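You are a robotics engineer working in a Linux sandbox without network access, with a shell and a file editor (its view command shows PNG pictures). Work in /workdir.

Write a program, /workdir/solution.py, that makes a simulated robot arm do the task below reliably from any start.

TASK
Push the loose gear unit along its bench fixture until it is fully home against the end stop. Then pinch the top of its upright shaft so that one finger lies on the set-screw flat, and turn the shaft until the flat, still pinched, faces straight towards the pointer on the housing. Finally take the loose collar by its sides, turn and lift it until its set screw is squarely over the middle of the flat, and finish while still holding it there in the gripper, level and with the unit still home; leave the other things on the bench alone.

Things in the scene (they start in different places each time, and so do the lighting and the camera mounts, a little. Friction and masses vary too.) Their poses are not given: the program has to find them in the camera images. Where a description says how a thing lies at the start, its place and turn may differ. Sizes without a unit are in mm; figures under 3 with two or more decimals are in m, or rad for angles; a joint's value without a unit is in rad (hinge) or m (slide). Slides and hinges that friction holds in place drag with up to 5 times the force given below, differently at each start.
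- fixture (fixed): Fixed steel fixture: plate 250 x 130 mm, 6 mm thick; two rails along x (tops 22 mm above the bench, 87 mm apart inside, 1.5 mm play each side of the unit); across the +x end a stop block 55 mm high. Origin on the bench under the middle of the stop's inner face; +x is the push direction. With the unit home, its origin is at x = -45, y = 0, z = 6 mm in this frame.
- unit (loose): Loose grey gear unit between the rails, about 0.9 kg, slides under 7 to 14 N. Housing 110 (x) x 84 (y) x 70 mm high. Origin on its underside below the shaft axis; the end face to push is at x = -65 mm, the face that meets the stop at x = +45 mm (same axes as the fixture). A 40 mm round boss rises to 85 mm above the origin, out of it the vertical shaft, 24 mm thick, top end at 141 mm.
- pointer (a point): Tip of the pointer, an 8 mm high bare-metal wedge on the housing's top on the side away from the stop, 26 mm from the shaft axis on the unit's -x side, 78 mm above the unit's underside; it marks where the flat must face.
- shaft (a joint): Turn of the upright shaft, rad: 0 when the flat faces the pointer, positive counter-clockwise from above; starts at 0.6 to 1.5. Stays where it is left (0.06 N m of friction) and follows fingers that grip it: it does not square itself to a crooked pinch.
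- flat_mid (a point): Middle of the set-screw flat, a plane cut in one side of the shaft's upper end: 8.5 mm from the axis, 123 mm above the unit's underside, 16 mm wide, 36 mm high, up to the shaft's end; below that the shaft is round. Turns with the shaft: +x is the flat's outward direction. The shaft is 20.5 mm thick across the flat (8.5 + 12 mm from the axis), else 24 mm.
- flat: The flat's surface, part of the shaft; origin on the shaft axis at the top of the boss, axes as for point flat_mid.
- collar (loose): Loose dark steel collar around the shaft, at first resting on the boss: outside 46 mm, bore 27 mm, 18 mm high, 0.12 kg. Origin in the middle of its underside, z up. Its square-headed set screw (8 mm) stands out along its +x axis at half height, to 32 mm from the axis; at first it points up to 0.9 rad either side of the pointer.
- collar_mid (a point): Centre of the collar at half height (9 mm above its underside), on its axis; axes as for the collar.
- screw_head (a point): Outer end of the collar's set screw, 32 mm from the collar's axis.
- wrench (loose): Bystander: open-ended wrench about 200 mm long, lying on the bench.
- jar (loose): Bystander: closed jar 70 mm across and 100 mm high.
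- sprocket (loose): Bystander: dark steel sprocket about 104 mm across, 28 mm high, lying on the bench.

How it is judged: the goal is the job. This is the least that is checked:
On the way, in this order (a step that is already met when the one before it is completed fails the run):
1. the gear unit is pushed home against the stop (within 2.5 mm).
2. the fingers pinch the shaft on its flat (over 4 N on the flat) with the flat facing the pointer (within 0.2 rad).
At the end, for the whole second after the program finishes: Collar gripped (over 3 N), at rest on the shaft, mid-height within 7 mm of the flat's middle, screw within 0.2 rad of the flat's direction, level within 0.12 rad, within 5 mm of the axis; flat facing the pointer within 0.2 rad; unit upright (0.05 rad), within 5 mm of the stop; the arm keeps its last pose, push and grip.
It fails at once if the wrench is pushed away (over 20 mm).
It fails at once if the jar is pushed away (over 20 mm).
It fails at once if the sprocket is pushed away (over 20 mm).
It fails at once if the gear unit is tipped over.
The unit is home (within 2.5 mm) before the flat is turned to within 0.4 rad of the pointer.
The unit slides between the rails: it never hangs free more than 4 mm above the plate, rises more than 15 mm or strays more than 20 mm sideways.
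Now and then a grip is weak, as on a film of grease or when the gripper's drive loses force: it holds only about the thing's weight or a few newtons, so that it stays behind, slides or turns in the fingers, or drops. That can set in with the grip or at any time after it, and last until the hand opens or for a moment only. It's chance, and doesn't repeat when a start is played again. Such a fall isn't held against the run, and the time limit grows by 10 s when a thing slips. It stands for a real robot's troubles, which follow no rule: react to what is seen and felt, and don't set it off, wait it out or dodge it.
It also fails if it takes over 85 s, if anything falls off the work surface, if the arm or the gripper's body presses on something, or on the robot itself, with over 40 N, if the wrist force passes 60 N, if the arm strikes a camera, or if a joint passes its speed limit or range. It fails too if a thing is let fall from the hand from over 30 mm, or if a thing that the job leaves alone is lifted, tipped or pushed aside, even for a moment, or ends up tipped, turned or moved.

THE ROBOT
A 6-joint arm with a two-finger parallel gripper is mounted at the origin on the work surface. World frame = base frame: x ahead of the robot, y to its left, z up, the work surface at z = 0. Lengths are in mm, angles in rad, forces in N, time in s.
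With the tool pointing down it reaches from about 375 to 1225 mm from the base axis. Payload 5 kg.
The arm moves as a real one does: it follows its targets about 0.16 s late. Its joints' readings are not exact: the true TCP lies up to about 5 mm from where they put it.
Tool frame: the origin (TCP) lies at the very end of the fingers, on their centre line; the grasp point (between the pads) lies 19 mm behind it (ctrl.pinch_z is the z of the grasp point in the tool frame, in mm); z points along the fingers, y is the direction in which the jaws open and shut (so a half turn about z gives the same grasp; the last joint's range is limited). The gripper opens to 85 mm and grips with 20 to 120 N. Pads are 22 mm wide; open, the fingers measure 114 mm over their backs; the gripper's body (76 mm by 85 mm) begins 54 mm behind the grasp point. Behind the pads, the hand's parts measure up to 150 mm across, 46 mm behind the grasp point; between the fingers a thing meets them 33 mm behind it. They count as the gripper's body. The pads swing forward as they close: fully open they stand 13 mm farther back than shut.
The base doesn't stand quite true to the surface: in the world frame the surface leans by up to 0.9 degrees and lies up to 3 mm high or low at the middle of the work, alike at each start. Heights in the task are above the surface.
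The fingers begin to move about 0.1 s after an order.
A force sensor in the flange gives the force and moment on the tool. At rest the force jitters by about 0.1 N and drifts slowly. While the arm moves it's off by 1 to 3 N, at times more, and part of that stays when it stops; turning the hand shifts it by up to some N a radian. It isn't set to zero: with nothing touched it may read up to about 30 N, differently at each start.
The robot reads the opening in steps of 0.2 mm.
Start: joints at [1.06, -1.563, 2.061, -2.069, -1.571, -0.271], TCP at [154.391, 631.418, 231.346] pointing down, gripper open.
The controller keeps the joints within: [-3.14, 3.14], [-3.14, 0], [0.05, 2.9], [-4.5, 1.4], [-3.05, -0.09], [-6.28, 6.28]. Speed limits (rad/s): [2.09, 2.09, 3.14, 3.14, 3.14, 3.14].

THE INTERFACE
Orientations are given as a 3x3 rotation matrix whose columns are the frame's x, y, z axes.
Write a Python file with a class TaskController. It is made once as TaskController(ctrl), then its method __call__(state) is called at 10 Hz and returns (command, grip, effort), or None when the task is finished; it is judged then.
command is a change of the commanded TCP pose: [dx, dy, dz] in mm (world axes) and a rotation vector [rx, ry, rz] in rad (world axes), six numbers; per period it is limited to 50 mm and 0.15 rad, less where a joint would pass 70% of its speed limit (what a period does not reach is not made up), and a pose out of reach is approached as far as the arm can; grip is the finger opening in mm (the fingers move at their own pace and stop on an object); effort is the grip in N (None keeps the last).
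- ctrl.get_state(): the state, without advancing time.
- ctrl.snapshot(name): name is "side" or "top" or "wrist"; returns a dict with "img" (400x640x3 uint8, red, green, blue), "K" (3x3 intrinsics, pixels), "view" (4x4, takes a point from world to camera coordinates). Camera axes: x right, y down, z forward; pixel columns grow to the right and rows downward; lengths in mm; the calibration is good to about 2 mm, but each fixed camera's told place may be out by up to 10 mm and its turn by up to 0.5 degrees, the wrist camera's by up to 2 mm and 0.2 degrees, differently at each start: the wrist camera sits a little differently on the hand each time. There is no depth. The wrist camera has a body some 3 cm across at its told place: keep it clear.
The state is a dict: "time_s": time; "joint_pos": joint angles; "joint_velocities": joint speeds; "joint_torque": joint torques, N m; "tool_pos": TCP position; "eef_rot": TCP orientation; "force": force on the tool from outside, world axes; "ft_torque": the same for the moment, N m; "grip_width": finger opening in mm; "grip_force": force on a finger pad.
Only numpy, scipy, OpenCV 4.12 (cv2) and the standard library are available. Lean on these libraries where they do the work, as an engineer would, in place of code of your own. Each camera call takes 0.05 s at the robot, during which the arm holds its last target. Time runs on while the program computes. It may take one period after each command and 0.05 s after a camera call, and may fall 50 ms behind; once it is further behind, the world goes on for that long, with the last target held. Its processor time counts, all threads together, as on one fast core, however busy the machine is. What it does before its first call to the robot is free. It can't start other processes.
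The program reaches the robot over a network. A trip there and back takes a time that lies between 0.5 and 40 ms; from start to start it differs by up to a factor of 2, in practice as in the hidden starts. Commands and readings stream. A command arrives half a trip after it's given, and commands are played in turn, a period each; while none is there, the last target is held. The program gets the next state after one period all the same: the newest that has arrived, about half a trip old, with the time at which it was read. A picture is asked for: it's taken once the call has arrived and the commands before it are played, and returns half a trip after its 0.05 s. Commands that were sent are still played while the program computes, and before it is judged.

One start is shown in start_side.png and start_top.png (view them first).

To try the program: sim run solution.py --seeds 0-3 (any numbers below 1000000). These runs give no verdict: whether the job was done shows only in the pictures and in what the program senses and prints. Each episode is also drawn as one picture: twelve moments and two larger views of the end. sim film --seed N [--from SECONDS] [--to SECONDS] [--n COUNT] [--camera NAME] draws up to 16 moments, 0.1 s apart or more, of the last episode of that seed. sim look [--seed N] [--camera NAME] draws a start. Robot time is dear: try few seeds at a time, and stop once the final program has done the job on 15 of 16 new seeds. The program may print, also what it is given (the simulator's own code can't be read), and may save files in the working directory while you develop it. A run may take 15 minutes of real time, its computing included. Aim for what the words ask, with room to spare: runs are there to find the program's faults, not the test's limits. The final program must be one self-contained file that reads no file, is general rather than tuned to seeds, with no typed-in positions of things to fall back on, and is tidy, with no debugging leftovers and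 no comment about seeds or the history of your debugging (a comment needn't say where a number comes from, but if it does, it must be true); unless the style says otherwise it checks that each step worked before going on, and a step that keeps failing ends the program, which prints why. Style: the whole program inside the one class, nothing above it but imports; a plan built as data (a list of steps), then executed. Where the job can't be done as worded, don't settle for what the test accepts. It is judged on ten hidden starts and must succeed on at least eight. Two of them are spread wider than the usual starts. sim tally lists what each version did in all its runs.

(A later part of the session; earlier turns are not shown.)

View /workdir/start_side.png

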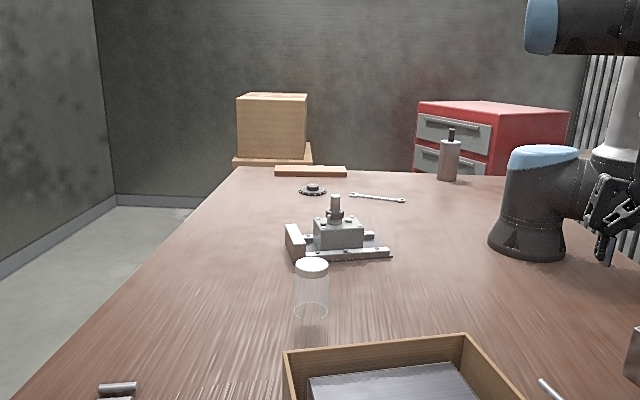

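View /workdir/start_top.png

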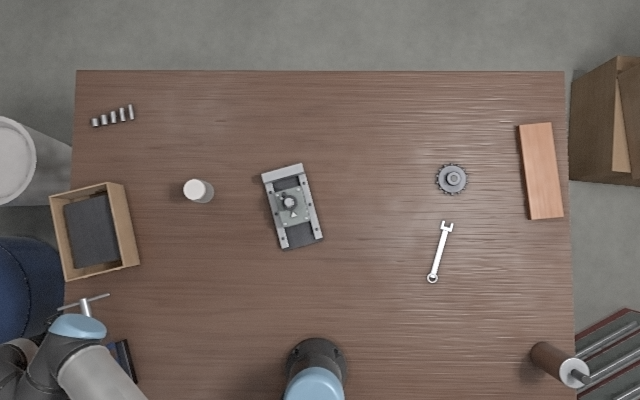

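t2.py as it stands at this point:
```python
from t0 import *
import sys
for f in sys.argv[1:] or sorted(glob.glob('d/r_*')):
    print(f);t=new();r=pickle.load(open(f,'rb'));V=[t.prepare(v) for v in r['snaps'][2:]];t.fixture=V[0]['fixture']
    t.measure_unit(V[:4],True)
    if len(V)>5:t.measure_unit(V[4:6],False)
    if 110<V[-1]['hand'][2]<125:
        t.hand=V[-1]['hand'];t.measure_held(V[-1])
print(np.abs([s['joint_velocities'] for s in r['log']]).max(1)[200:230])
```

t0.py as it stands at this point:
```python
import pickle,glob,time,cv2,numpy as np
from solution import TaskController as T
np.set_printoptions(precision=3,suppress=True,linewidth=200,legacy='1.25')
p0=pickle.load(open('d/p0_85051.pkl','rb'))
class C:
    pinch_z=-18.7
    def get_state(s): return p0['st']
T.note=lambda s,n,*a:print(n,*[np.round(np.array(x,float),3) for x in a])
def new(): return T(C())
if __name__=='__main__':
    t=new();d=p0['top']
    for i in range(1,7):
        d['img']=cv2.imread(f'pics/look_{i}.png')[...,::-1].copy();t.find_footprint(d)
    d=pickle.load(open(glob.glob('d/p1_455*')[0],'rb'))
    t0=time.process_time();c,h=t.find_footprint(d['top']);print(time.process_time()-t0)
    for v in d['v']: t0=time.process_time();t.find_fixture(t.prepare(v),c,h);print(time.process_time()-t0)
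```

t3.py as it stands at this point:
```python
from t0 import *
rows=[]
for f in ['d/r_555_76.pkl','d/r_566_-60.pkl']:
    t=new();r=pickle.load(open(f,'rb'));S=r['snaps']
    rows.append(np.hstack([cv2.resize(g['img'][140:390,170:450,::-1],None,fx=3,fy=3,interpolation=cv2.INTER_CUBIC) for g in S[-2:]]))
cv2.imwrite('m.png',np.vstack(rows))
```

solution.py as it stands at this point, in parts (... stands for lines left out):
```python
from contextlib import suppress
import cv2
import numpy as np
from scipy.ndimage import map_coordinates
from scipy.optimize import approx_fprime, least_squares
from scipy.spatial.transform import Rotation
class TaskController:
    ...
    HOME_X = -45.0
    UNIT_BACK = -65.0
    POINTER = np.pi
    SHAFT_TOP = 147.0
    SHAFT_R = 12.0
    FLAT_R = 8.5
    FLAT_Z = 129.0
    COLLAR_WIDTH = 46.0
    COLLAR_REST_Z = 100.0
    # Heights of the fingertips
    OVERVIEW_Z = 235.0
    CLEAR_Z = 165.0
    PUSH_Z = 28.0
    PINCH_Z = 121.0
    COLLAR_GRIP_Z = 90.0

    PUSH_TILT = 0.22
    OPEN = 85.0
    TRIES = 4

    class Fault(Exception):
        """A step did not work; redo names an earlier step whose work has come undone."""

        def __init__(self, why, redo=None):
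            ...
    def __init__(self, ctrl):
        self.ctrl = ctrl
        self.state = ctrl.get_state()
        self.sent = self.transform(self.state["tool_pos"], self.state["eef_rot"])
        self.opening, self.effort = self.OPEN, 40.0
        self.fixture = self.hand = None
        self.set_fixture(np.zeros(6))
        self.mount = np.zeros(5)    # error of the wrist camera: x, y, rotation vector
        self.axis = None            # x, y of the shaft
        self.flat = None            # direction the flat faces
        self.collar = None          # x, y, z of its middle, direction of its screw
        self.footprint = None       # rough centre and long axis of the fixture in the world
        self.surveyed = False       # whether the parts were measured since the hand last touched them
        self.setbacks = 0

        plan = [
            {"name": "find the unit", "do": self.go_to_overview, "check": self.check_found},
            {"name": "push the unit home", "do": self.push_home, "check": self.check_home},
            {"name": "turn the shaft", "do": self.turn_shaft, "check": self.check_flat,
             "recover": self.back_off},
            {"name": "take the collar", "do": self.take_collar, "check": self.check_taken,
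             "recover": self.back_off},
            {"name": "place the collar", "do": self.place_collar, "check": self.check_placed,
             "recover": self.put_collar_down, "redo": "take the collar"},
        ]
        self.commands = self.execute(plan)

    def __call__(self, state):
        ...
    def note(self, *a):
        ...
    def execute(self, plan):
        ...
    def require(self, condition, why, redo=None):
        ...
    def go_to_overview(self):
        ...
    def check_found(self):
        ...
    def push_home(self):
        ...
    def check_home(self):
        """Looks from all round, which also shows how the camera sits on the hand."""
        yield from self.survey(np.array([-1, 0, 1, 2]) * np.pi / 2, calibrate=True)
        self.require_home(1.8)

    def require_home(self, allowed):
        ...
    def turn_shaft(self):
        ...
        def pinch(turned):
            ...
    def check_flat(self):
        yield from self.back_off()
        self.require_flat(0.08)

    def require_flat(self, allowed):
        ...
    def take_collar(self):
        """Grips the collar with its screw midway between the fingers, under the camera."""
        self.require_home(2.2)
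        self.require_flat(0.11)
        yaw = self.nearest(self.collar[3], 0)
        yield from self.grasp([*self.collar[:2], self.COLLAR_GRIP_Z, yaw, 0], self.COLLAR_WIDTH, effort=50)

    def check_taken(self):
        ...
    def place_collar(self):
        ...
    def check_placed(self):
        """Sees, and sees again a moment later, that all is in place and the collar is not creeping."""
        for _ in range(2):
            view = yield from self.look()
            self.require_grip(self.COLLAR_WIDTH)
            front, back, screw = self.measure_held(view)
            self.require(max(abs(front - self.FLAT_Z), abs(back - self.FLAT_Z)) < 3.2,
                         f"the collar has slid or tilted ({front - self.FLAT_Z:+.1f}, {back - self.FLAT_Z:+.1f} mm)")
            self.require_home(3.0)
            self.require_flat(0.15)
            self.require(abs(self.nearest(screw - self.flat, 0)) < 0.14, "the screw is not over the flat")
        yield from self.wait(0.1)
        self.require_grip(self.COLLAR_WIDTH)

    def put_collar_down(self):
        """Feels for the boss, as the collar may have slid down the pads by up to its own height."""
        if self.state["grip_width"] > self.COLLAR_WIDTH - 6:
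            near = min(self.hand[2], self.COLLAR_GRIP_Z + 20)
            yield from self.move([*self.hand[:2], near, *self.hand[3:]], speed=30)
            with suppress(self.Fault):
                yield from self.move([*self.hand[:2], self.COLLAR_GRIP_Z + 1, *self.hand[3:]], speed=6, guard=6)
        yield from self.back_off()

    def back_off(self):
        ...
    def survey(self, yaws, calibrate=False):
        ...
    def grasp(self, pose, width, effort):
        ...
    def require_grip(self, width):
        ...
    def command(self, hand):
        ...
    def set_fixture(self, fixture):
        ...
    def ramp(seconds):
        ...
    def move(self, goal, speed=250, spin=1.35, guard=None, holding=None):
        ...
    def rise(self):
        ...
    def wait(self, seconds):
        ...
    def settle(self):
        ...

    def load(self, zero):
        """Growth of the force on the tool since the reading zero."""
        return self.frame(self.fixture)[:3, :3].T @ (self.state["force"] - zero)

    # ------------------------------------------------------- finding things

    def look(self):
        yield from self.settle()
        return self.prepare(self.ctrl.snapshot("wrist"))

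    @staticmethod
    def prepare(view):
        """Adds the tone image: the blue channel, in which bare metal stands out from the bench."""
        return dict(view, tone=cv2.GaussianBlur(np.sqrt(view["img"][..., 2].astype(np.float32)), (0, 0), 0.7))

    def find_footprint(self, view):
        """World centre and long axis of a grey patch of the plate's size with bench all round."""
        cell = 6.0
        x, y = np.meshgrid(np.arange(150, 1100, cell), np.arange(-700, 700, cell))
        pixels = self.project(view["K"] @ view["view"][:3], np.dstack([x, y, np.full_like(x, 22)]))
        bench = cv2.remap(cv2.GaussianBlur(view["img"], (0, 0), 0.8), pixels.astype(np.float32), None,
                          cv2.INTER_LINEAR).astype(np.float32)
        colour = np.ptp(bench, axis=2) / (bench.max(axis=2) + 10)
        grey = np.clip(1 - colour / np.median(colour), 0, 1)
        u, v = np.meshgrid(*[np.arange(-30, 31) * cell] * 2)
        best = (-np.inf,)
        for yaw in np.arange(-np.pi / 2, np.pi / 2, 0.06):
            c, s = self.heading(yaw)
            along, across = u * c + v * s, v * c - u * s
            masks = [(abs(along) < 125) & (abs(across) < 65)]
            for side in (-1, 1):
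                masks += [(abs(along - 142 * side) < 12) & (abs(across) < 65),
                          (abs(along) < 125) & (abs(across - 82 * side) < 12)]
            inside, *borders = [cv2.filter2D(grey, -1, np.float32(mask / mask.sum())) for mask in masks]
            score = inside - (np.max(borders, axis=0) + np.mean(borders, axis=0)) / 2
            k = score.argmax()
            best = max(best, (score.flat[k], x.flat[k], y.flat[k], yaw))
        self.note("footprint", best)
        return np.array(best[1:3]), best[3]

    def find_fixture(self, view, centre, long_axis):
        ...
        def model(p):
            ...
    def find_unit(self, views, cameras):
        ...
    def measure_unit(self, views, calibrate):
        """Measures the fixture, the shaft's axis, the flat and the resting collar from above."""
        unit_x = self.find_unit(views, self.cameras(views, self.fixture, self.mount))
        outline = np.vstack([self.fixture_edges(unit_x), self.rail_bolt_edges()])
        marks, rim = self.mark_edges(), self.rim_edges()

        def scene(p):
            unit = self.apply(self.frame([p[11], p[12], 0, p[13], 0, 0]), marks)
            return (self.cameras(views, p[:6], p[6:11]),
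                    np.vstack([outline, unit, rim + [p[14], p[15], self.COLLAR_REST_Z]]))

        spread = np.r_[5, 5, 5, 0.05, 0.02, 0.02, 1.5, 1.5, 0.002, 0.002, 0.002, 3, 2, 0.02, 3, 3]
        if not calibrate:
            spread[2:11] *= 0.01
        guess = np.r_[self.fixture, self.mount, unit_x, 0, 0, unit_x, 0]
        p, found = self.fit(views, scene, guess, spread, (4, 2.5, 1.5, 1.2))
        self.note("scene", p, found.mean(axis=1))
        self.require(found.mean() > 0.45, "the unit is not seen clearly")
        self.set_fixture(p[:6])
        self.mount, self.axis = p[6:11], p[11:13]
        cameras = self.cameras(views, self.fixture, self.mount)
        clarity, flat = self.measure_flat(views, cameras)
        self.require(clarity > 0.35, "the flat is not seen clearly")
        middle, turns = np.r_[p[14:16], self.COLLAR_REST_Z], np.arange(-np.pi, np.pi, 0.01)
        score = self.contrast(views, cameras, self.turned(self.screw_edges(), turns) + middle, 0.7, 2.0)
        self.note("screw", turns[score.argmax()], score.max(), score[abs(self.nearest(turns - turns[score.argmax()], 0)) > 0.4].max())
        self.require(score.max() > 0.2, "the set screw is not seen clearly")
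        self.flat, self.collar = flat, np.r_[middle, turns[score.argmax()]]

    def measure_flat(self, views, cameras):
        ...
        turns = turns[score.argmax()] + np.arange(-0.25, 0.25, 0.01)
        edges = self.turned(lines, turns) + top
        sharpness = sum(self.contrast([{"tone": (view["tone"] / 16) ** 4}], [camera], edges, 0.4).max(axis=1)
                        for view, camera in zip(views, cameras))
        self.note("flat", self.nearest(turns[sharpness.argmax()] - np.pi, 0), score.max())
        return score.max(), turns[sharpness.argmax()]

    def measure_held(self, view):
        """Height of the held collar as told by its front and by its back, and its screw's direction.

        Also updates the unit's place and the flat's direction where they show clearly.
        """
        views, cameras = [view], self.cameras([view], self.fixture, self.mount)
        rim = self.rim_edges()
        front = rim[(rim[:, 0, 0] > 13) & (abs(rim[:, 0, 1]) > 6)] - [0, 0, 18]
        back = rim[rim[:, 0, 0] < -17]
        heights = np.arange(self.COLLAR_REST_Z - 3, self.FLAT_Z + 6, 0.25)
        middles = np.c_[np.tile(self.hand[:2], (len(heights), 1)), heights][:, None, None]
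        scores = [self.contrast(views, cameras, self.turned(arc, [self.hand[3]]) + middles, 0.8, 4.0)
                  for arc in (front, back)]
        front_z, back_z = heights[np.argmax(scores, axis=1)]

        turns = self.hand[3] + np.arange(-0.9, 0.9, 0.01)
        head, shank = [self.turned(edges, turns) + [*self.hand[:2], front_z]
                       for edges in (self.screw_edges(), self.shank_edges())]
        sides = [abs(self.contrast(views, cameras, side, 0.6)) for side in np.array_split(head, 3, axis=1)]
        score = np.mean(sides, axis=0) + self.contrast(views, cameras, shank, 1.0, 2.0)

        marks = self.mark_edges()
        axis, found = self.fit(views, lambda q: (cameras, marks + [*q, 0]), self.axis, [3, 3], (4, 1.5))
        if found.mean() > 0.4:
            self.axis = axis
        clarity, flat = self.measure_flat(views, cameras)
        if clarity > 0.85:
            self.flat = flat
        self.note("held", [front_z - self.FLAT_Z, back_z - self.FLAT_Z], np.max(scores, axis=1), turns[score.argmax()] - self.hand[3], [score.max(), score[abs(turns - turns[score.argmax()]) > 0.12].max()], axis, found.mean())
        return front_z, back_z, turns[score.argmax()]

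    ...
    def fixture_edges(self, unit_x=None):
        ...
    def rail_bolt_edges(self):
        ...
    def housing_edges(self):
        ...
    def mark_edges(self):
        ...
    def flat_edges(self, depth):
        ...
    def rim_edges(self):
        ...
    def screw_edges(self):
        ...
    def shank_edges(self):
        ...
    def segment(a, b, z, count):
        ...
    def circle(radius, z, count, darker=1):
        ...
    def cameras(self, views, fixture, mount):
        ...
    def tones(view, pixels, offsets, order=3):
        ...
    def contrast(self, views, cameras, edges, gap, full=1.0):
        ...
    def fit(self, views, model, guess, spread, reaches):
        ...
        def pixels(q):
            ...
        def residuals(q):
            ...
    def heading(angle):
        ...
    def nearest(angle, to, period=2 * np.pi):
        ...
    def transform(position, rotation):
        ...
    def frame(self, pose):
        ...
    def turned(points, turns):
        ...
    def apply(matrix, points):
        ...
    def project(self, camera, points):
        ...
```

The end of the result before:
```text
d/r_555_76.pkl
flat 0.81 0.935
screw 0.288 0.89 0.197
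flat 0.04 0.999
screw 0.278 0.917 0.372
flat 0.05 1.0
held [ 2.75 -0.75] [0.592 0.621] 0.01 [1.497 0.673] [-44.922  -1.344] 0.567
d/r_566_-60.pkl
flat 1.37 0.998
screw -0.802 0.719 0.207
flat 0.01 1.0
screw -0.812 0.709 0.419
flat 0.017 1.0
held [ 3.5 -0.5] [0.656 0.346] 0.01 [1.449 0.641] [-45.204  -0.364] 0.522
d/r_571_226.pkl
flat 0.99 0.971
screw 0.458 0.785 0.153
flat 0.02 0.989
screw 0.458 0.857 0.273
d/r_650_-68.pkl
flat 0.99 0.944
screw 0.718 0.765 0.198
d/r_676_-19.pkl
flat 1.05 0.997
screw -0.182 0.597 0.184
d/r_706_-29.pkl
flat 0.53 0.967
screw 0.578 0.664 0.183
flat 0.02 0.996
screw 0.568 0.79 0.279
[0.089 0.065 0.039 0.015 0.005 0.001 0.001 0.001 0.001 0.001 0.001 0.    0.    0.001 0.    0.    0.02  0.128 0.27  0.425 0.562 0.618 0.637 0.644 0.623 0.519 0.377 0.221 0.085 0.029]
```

```bash
cd /workdir; cat > ed.py <<'E'
s=open('solution.py').read()
def between(a,b,new):
    global s
    i=s.index(a);j=s.index(b,i);s=s[:i]+new+s[j:];open('solution.py','w').write(s)
def rep(a,b):
    global s
    assert a in s,a
    s=s.replace(a,b);open('solution.py','w').write(s)
E
python3 - <<'E'
from ed import *
between("        rim = self.rim_edges()\n        front","        heights =",'''        lower, upper = self.circle(22.2, -8, 32, -1), self.rim_edges()
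        front = lower[(lower[:, 0, 0] > 13) & (abs(lower[:, 0, 1]) > 6)]
        back = upper[upper[:, 0, 0] < -17]
''')
between("            self.require(max(abs(front","            self.require_home(3.0)",'''            offset, tilt = (front + back) / 2 - self.FLAT_Z, (front - back) / self.COLLAR_WIDTH
            self.require(abs(offset) < 3.0 and abs(tilt) < 0.11,
                         f"the collar has slid or tilted ({offset:.1f} mm, {tilt:.2f} rad)")
''')
rep("        score = self.contrast(views, cameras, self.turned(self.screw_edges(), turns) + middle, 0.7, 2.0)","        screw = np.vstack([self.screw_edges(), self.shank_edges()])\n        score = self.contrast(views, cameras, self.turned(screw, turns) + middle, 0.7, 1.5)")
rep("screw_edges","head_edges")
E
python3 t2.py | grep -E "screw|held"
cat > force.py <<'E'
    def check_placed(s):
        yield from _Base.check_placed(s)
        if not s.rec.get('forced'):
            s.rec['forced']=1
            raise s.Fault('forced regrip test')
E
cat solution.py tail.py force.py > dev.py && sim run dev.py --seeds 7-9 | grep -v picture
```

```text
screw 0.278 0.811 0.167
screw 0.288 0.878 0.297
held [-0.25 -0.75] [0.58  0.621] 0.0 [0.935 0.719] [-44.922  -1.344] 0.567
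screw -0.792 0.651 0.142
screw -0.802 0.619 0.419
held [ 0.5 -0.5] [0.632 0.346] 0.02 [1.154 0.528] [-45.204  -0.364] 0.522
screw 0.458 0.75 0.141
screw 0.458 0.841 0.166
screw 0.718 0.569 0.165
screw -0.182 0.644 0.123
screw 0.578 0.643 0.185
screw 0.578 0.842 0.19
seed 7: stopped at 85.00 s: out of time (85.0 s, 0.59 s of it while the program computed)
  peaks (forces smoothed over 0.04 s; joint_speed as a share of its limit): {'wrist_N': 16.23, 'joint_speed': 0.45}
  printed:
    0.0 footprint [  0.55  606.    122.     -0.191]
    2.9 fixture 0.669 [ 691.789  102.83     0.444   -0.203    0.005   -0.013 -106.512    0.152] 0.98 0.946
    10.3 push 2.021 [2.171 1.848 1.842 1.796 4.138 7.626]
    19.4 scene [691.832 101.887  -1.029  -0.203   0.01   -0.003  -1.464  -0.449  -0.003  -0.     -0.    -45.224   0.317   0.001 -45.291   0.677] [0.933 0.943 0.894 0.738]
    19.4 flat 0.85 0.999
    19.4 screw -0.352 0.612 0.163
    22.9 pinch 19.2 58.476
    25.1 turned 19.2 59.489
    28.9 scene [691.783 101.915  -1.05   -0.203   0.01   -0.003  -1.468  -0.44   -0.003  -0.     -0.    -45.339   0.394  -0.002 -45.298   0.834] [0.918 0.926]
    28.9 flat 0.01 1.0
    28.9 screw -0.352 0.657 0.228
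    32.7 collar 43.6 51.731
    38.1 flat 0.0 1.0
    38.1 held [1.75 0.75] [0.7   0.095] 0.02 [1.522 0.831] [-45.244   0.73 ] 0.711
    38.6 flat 0.0 1.0
    38.6 held [1.75 0.75] [0.7 0.1] 0.02 [1.527 0.836] [-45.244   0.729] 0.722
    38.8 s, place the collar: forced regrip test
    48.1 scene [691.879 101.929  -1.038  -0.203   0.01   -0.003  -1.47   -0.425  -0.003  -0.     -0.    -45.378   0.411  -0.001 -44.979   0.07 ] [0.894 0.95 ]
    48.1 flat 0.0 1.0
    48.1 screw -3.132 0.31 0.303
    54.2 collar 44.8 2.396
    54.2 s, take the collar: poor grip (44.8 mm, 2.4 N)
    59.0 scene [691.977 101.911  -1.02   -0.203   0.01   -0.003  -1.464  -0.411  -0.003  -0.     -0.    -45.413   0.529  -0.002 -44.774  -0.29 ] [0.883 0.887]
    59.0 flat 0.01 1.0
    59.0 screw 0.668 0.33 0.275
    63.2 collar 43.6 50.945
    68.3 flat 0.01 1.0
    68.3 held [0.25 0.5 ] [0.719 0.208] -0.51 [0.588 0.575] [-45.381   0.637] 0.678
    68.3 s, place the collar: the screw is not over the flat
    77.6 scene [691.852 101.928  -1.031  -0.203   0.01   -0.003  -1.466  -0.405  -0.003  -0.     -0.    -45.295   0.362  -0.001 -45.223   0.246] [0.926 0.911]
    77.6 flat 0.0 1.0
    77.6 screw -0.632 0.679 0.245
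    81.6 collar 43.6 51.69
    /workdir/d/r_692_102.pkl
seed 8: ran (68.48 s, 0.65 s of it while the program computed)
  peaks (forces smoothed over 0.04 s; joint_speed as a share of its limit): {'wrist_N': 12.47, 'joint_speed': 0.47}
  printed:
    0.0 footprint [  0.802 576.     92.      0.229]
    3.0 fixture 0.86 [664.38  110.837   0.559   0.188   0.004  -0.007 -84.779  -0.654] 0.98 0.946
    9.7 push 2.385 [2.063 1.905 1.728 2.398 4.971 8.418]
    18.8 scene [665.219 110.587  -0.245   0.189   0.007  -0.008  -1.611   0.126  -0.001   0.001   0.    -45.386  -0.902  -0.    -45.757  -1.367] [0.943 0.943 0.915 0.748]
    18.8 flat 0.81 0.871
    18.8 screw -0.472 0.661 0.204
    22.3 pinch 19.0 58.508
    24.4 turned 19.0 58.772
    28.1 scene [665.158 110.562  -0.258   0.189   0.007  -0.008  -1.617   0.13   -0.001   0.001   0.    -45.489  -1.05   -0.002 -45.669  -1.371] [0.915 0.936]
    28.1 flat 0.01 0.999
    28.1 screw -0.482 0.849 0.336
    32.0 collar 43.6 51.631
    37.3 flat 0.01 1.0
    37.3 held [ 0.75 -0.5 ] [0.73  0.409] 0.04 [1.328 0.714] [-45.314  -1.054] 0.622
    37.8 flat 0.01 1.0
    37.8 held [ 0.75 -0.5 ] [0.726 0.42 ] 0.02 [1.334 0.671] [-45.268  -1.044] 0.6
    38.0 s, place the collar: forced regrip test
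    47.2 scene [665.251 110.536  -0.259   0.189   0.007  -0.008  -1.624   0.136  -0.001   0.001   0.    -45.466  -1.019  -0.002 -45.334  -1.493] [0.918 0.933]
    47.2 flat 0.01 1.0
    47.2 screw -3.132 0.609 0.112
    53.3 collar 44.6 10.821
    53.3 s, take the collar: poor grip (44.6 mm, 10.8 N)
    58.1 scene [665.334 110.531  -0.25    0.189   0.007  -0.008  -1.623   0.147  -0.001   0.001   0.    -45.322  -0.91   -0.001 -45.377  -2.124] [0.897 0.89 ]
    58.1 flat 0.017 0.994
    58.1 screw -3.142 0.659 0.191
    63.8 collar 43.6 50.897
    66.5 flat 0.02 1.0
    66.5 held [-0.75 -1.  ] [0.72  0.395] 0.0 [1.248 0.775] [-45.36  -1.05] 0.589
    67.0 flat 0.02 1.0
    67.0 held [-0.75 -1.  ] [0.722 0.396] 0.0 [1.225 0.767] [-45.368  -1.02 ] 0.6
    Done: the collar is held with its screw over the flat.
    /workdir/d/r_665_111.pkl
seed 9: ran (67.66 s, 0.62 s of it while the program computed)
  peaks (forces smoothed over 0.04 s; joint_speed as a share of its limit): {'wrist_N': 11.45, 'joint_speed': 0.48}
  printed:
    0.0 footprint [  0.737 624.    -70.      0.169]
    3.3 fixture 0.774 [705.425 -65.863   0.84    0.181   0.003  -0.006 -90.667  -0.304] 0.98 0.946
    9.9 push 1.283 [3.341 3.206 3.74  3.343 5.209 8.607]
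    19.0 scene [704.933 -65.62    0.108   0.182   0.007  -0.009   0.107   0.062   0.002  -0.001  -0.    -45.235   0.502   0.005 -44.987  -0.193] [0.915 0.911 0.922 0.738]
    19.0 flat 0.59 0.989
    19.0 screw -0.002 0.694 0.114
    22.7 pinch 19.2 58.508
    24.5 turned 19.2 58.701
    28.2 scene [704.9   -65.638   0.094   0.182   0.007  -0.009   0.105   0.062   0.002  -0.001  -0.    -45.077   0.596   0.    -44.731  -0.058] [0.933 0.911]
    28.2 flat -0.01 0.997
    28.2 screw -0.012 0.791 0.252
    32.0 collar 43.6 51.457
    33.1 s, place the collar: poor grip (44.2 mm, 24.7 N)
    38.0 scene [704.914 -65.746   0.106   0.182   0.007  -0.009   0.1     0.06    0.002  -0.001  -0.    -45.042   0.652  -0.    -45.386   0.265] [0.901 0.929]
    38.0 flat -0.03 0.987
    38.0 screw -0.352 0.679 0.335
    41.9 collar 43.6 51.301
    47.4 flat 0.09 0.999
    47.4 held [-0.5 -1. ] [0.534 0.458] 0.0 [1.055 0.526] [-44.824   0.394] 0.556
    47.9 flat 0.08 0.999
    47.9 held [-0.5 -1. ] [0.532 0.455] 0.0 [1.058 0.526] [-44.827   0.383] 0.578
    48.1 s, place the collar: forced regrip test
    57.0 scene [704.954 -65.74    0.126   0.182   0.007  -0.009   0.097   0.064   0.002  -0.001  -0.    -45.01    0.725  -0.001 -45.101   0.119] [0.883 0.897]
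    57.0 flat -0.03 0.991
    57.0 screw 3.088 0.547 0.236
    63.0 collar 43.6 51.634
    65.7 flat 0.09 0.999
    65.7 held [-1.75 -1.25] [0.501 0.468] 0.02 [0.929 0.503] [-44.899   0.374] 0.578
    66.1 flat 0.09 0.999
    66.1 held [-1.75 -1.25] [0.507 0.473] 0.01 [0.929 0.503] [-44.895   0.381] 0.567
    Done: the collar is held with its screw over the flat.
    /workdir/d/r_705_-66.pkl
3 run
```

```bash
cd /workdir; cat > t3.py <<'E'
from t0 import *
L=lambda f:pickle.load(open(f,'rb'))['snaps']
a=L('d/r_692_102.pkl');b=L('d/r_705_-66.pkl')
z=lambda g,r,c:cv2.resize(g['img'][r:r+150,c:c+150,::-1],None,fx=3.5,fy=3.5,interpolation=cv2.INTER_CUBIC)
cv2.imwrite('m.png',np.vstack([np.hstack([z(a[i],70,235) for i in(10,11,12)]),np.hstack([z(a[8],180,235),z(a[14],180,235),z(b[-1],180,235)])]))
import itertools
for f in sorted(glob.glob('d/r_*')):
    t=new();V=[t.prepare(v) for v in L(f)[2:6]];t.fixture=V[0]['fixture'];o={}
    t.note=lambda n,*a:o.setdefault(n,[]).append(a)
    t.measure_unit(V,True)
    for i in range(4): t.measure_unit([V[i],V[(i+1)%4]],False)
    F=np.array(o['flat']);S=np.array(o['screw']);print(F[1:,0]-F[0,0],F[1:,1],S[1:,0]-S[0,0],S[1:,1]/S[1:,2])
E
python3 t3.py
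```

View /workdir/m.png

```text
[-0.15  0.   -0.   -0.01] [0.896 0.965 0.99  0.916] [0.01 0.   0.   0.01] [3.318 4.009 3.443 3.477]
[-0.01 -0.01  0.    0.  ] [0.997 0.998 0.999 0.998] [-0.01 -0.01 -0.01  0.  ] [2.426 1.927 2.076 3.007]
[-0.01  0.    0.01  0.01] [0.948 0.981 0.996 0.969] [ 0.    0.   -0.01  0.  ] [3.033 4.305 3.795 3.174]
[ 0.01 -0.01  0.    0.01] [0.995 0.968 0.911 0.928] [0.01 0.   0.   0.01] [2.948 3.401 2.304 1.65 ]
[-0.04 -0.04  0.01  0.02] [0.939 0.996 0.842 0.784] [ 0.01 -0.01 -0.01  0.01] [2.974 2.569 2.233 2.976]
[0.   0.01 0.01 0.  ] [1.    0.998 0.995 0.997] [-0.01 -0.01  0.01  0.  ] [3.259 2.654 5.608 3.048]
[0.   0.01 0.01 0.  ] [1.    1.    0.998 0.998] [0.01 0.   0.   0.01] [3.638 3.075 1.716 3.422]
[-0.02 -0.02  0.01  0.01] [0.99  0.997 0.989 0.984] [0.01 0.   0.   0.  ] [3.627 4.28  3.815 4.668]
[ 0.   -0.02 -0.01 -0.01] [0.957 0.998 0.988 0.969] [ 0.01  0.   -0.01 -0.01] [1.846 2.991 2.746 2.156]
```

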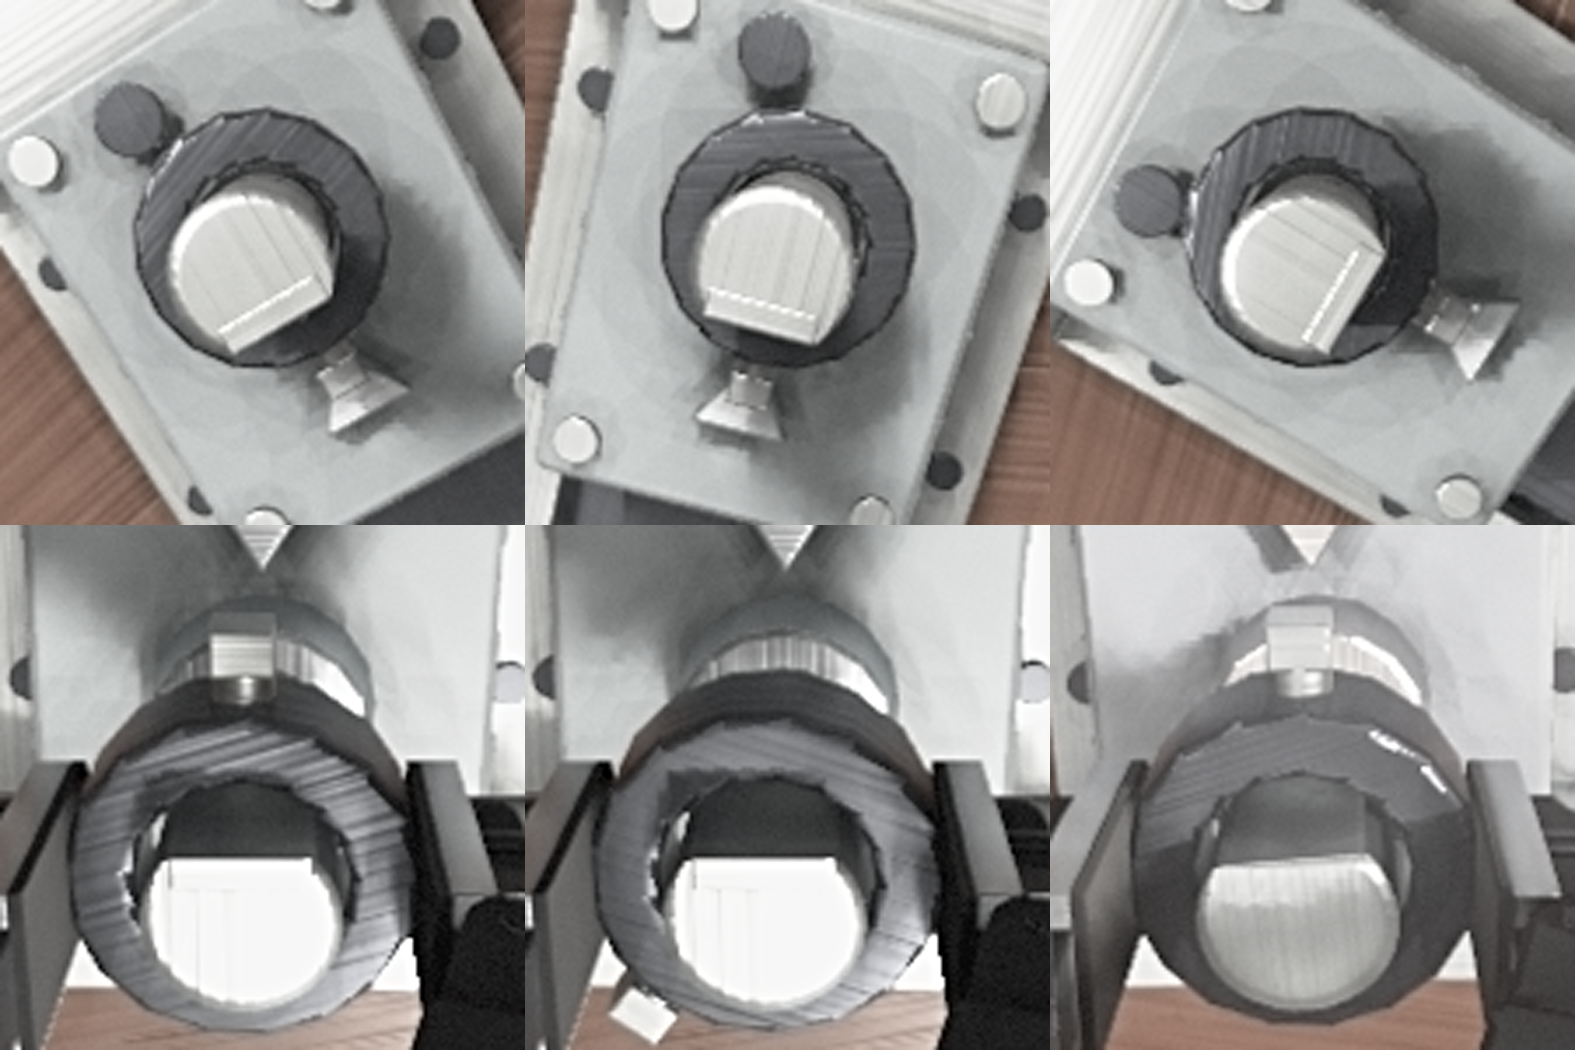

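```bash
cd /workdir; python3 - <<'E'
from ed import *
between("        yield from self.back_off()\n\n    def back_off","    def grasp",'''        yield from self.leave_collar()

    def leave_shaft(self):
        """Lets go and looks from behind the flat, where its edge shows against the dark collar."""
        yield from self.let_go()
        if not self.surveyed:
            behind = self.nearest(self.flat + np.pi, 0)
            first = behind if abs(behind) > 0.8 else np.copysign(0.8, self.hand[3])
            yield from self.survey([(first, self.STEEP), (0, self.STEEP)])

    def leave_collar(self):
        """Lets go and looks from the side on which the screw was left."""
        yield from self.let_go()
        if not self.surveyed:
            yaw = self.hand[3]
            yield from self.survey([(yaw - np.copysign(0.7, yaw), self.STEEP), (yaw, self.SLANTED)])

    def let_go(self):
        if self.hand[2] < self.CLEAR_Z - 10:
            self.opening = min(self.state["grip_width"] + 24, self.OPEN)
            yield from self.wait(0.5)
            yield from self.rise()

    def survey(self, stations, calibrate=False):
        """Measures all the parts. Over the pointer, the screw may show only in slanted views."""
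        views = yield from self.look_from(stations)
        middle = self.measure_unit(views, calibrate)
        self.require(self.measure_flat(views, 0.35), "the flat is not seen clearly")
        screw = self.find_screw(views, middle)
        if screw is None:
            side = np.copysign(1, self.hand[3])
            views = yield from self.look_from([(side * (self.POINTER + off), self.SLANTED) for off in (-0.4, 0.4)])
            screw = self.find_screw(views, middle)
        self.require(screw is not None, "the set screw is not seen clearly")
        self.collar, self.surveyed = np.r_[middle, screw], True

    def look_from(self, stations):
        """Takes a view from each (yaw, stand-off); the yaws differ a little after each setback."""
        self.opening = self.OPEN
        views = []
        for yaw, stand_off in stations:
            yaw += 0.2 * np.sin(2 * self.setbacks)
            yield from self.move([*([self.HOME_X, 0] + stand_off * self.heading(yaw)), self.CLEAR_Z, yaw, 0])
            views.append((yield from self.look()))
        return views

''')
rep('''"check": self.check_flat,
             "recover": self.back_off}''','''"check": self.check_flat,
             "recover": self.leave_shaft}''')
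rep('"recover": self.back_off','"recover": self.leave_collar')
rep("self.back_off()","self.leave_shaft()")
rep("self.survey(np.array([-1, 0, 1, 2]) * np.pi / 2, calibrate=True)","self.survey([(k * np.pi / 2, self.STEEP) for k in (-1, 0, 1, 2)], calibrate=True)")
rep("    PUSH_TILT =","    # Stand-off of the hand from the shaft, towards the camera's side, for a view\n    STEEP = -55.0\n    SLANTED = 25.0\n\n    PUSH_TILT =")
rep("yaw = self.nearest(self.collar[3], 0)","yaw = self.nearest(self.collar[3], np.clip(self.hand[3], -1, 1))")
between("        cameras = self.cameras(views, self.fixture, self.mount)\n        clarity","    def measure_held",'''        return np.r_[p[14:16], self.COLLAR_REST_Z]

    def find_screw(self, views, middle):
        """Direction of the resting collar's screw, or None unless one direction stands out."""
        turns = np.arange(-np.pi, np.pi, 0.01)
        edges = self.turned(np.vstack([self.head_edges(), self.shank_edges()]), turns) + middle
        score = self.contrast(views, self.cameras(views, self.fixture, self.mount), edges, 0.7, 1.5)
        best = turns[score.argmax()]
        rival = score[abs(self.nearest(turns - best, 0)) > 0.2].max()
        self.note("screw", best, score.max(), rival)
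        return best if score.max() > max(rival, 0.15) + 0.15 else None

    def measure_flat(self, views, min_score):
        """Updates the flat's direction from the straight edge of the shaft's end; False if not seen.

        The edge is chamfered, so its distance from the axis is left free in each view. Seen only
        from the front, glints on the chamfer skew it, and only a large change is believed.
        """
        cameras, top = self.cameras(views, self.fixture, self.mount), np.r_[self.axis, self.SHAFT_TOP]
        lines = np.array([self.flat_edges(depth) for depth in self.FLAT_R + np.arange(-2, 0.9, 0.2)])
        turns = np.arange(-np.pi, np.pi, 0.05)
        score = self.contrast(views, cameras, self.turned(lines[3:12:4], turns) + top, 0.8).max(axis=1)
        if score.max() < min_score:
            return False
        turns = turns[score.argmax()] + np.arange(-0.25, 0.25, 0.01)
        edges = self.turned(lines, turns) + top
        sharpness = sum(self.contrast([{"tone": (view["tone"] / 16) ** 4}], [camera], edges, 0.4).max(axis=1)
                        for view, camera in zip(views, cameras))
        flat = turns[sharpness.argmax()]
        self.note("flat", self.nearest(flat - np.pi, 0), score.max())
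        from_behind = any(np.cos(view["yaw"] - flat) < -0.3 for view in views)
        if from_behind or abs(self.nearest(flat - self.flat, 0)) > 0.17:
            self.flat = flat
        return True

''')
between("        clarity, flat = self.measure_flat","        self.note(\"held\"","        self.measure_flat(views, 0.85)\n")
rep("        front_z, back_z = heights[np.argmax(scores, axis=1)]\n","        front_z, back_z = heights[np.argmax(scores, axis=1)]\n        self.require(scores[0].max() > 0.12, \"the collar is not seen in the hand\")\n        if scores[1].max() < 0.2:\n            back_z = front_z\n")
between("    def look(self):","    def find_footprint",'''    def look(self):
        """A wrist view with its tone: the blue channel, in which metal stands out from the bench."""
        yield from self.settle()
        view = self.ctrl.snapshot("wrist")
        tone = cv2.GaussianBlur(np.sqrt(view["img"][..., 2].astype(np.float32)), (0, 0), 0.7)
        return dict(view, tone=tone, yaw=self.hand[3])

''')
E
cat >> t0.py <<'E'
T.prepare=staticmethod(lambda v:dict(v,yaw=v['hand'][3],tone=cv2.GaussianBlur(np.sqrt(v["img"][..., 2].astype(np.float32)), (0, 0), 0.7)))
E
cat solution.py tail.py force.py > dev.py && (sim run dev.py --seeds 7-7;sim run dev.py --seeds 10-11) | grep -vE "picture|scene"
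```

```text
seed 7: ran (55.25 s, 0.6 s of it while the program computed)
  peaks (forces smoothed over 0.04 s; joint_speed as a share of its limit): {'wrist_N': 16.39, 'joint_speed': 0.44}
  printed:
    0.0 footprint [  0.55  606.    122.     -0.191]
    2.9 fixture 0.669 [ 691.787  102.841    0.44    -0.203    0.005   -0.013 -106.517    0.159] 0.98 0.946
    10.3 push 2.021 [2.142 2.016 2.062 2.386 4.58  7.936]
    19.4 flat 0.85 0.999
    19.4 screw -0.352 0.622 0.168
    22.9 pinch 19.2 58.475
    25.1 turned 19.2 59.465
    28.9 flat 0.01 1.0
    28.9 screw -0.352 0.661 0.261
    32.7 collar 43.6 51.725
    38.1 flat 0.01 1.0
    38.1 held [1.75 1.75] [0.701 0.097] 0.02 [1.507 0.827] [-45.279   0.693] 0.722
    38.6 flat 0.01 1.0
    38.6 held [1.75 1.75] [0.695 0.098] 0.02 [1.51  0.831] [-45.289   0.705] 0.733
    38.8 s, place the collar: forced regrip test
    46.8 flat -0.01 0.972
    46.8 screw -3.142 0.621 0.226
    50.5 collar 43.6 51.467
    53.2 flat 0.01 1.0
    53.2 held [-0.5 -0.5] [0.672 0.106] 0.03 [1.581 0.747] [-45.45   1.04] 0.767
    53.7 flat 0.01 1.0
    53.7 held [-0.5 -0.5] [0.67  0.102] 0.03 [1.572 0.731] [-45.446   1.045] 0.756
    Done: the collar is held with its screw over the flat.
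    /workdir/d/r_692_102.pkl
1 run
seed 10: ran (54.6 s, 0.62 s of it while the program computed)
  peaks (forces smoothed over 0.04 s; joint_speed as a share of its limit): {'wrist_N': 14.85, 'joint_speed': 0.46}
  printed:
    0.0 footprint [  0.704 552.     -4.     -0.251]
    3.1 fixture 0.828 [645.877 -35.812  -1.843  -0.259   0.011  -0.008 -99.518  -1.325] 0.913 0.839
    10.3 push 2.321 [3.265 3.258 3.255 3.346 6.404 9.579]
    19.4 flat 0.91 0.987
    19.4 screw 0.568 0.697 0.138
    22.8 pinch 19.2 58.538
    25.0 turned 19.2 58.886
    28.7 flat 0.0 1.0
    28.7 screw 0.578 0.711 0.465
    32.7 collar 43.6 51.553
    37.9 flat 0.01 1.0
    37.9 held [-0.25 -1.  ] [0.624 0.341] -0.01 [1.037 0.647] [-45.162  -1.428] 0.589
    38.4 flat 0.01 1.0
    38.4 held [-0.25 -1.  ] [0.623 0.334] -0.01 [1.034 0.641] [-45.207  -1.439] 0.611
    38.5 s, place the collar: forced regrip test
    46.2 flat 0.0 0.934
    46.2 screw -3.132 0.626 0.162
    49.9 collar 43.6 51.17
    52.6 flat -0.02 1.0
    52.6 held [ 0.5  -0.75] [0.613 0.322] -0.01 [1.293 0.684] [-45.236  -1.112] 0.578
    53.1 flat -0.02 1.0
    53.1 held [ 0.5  -0.75] [0.618 0.321] -0.01 [1.296 0.675] [-45.204  -1.097] 0.578
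    Done: the collar is held with its screw over the flat.
    /workdir/d/r_647_-38.pkl
seed 11: ran (56.44 s, 0.62 s of it while the program computed)
  peaks (forces smoothed over 0.04 s; joint_speed as a share of its limit): {'wrist_N': 14.04, 'joint_speed': 0.45}
  printed:
    0.0 footprint [  0.745 612.    -58.     -0.311]
    3.3 fixture 0.797 [ 705.899  -94.591    0.057   -0.343    0.003   -0.01  -112.684    0.949] 0.934 0.946
    11.4 push 3.894 [2.072 1.904 2.586 5.181 6.664 8.907]
    20.5 flat 1.0 0.908
    20.5 screw -0.232 0.541 0.143
    23.9 pinch 19.2 58.719
    26.3 turned 19.2 59.256
    30.1 flat 0.02 0.99
    30.1 screw -0.232 0.726 0.354
    33.9 collar 43.6 51.522
    39.4 flat 0.06 1.0
    39.4 held [ 0.25 -0.25] [0.69  0.548] -0.01 [1.509 0.827] [-45.137   0.011] 0.544
    39.9 flat 0.06 1.0
    39.9 held [ 0.25 -0.25] [0.692 0.551] -0.01 [1.534 0.827] [-45.145   0.004] 0.522
    40.1 s, place the collar: forced regrip test
    48.0 flat 0.06 0.966
    48.0 screw -3.132 0.781 0.152
    51.7 collar 43.6 51.56
    54.4 flat 0.07 1.0
    54.4 held [-1. -1.] [0.652 0.575] 0.0 [1.528 0.827] [-45.398   0.523] 0.533
    54.9 flat 0.07 1.0
    54.9 held [-1. -1.] [0.647 0.571] 0.0 [1.536 0.823] [-45.401   0.516] 0.544
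    Done: the collar is held with its screw over the flat.
    /workdir/d/r_707_-95.pkl
2 run
```

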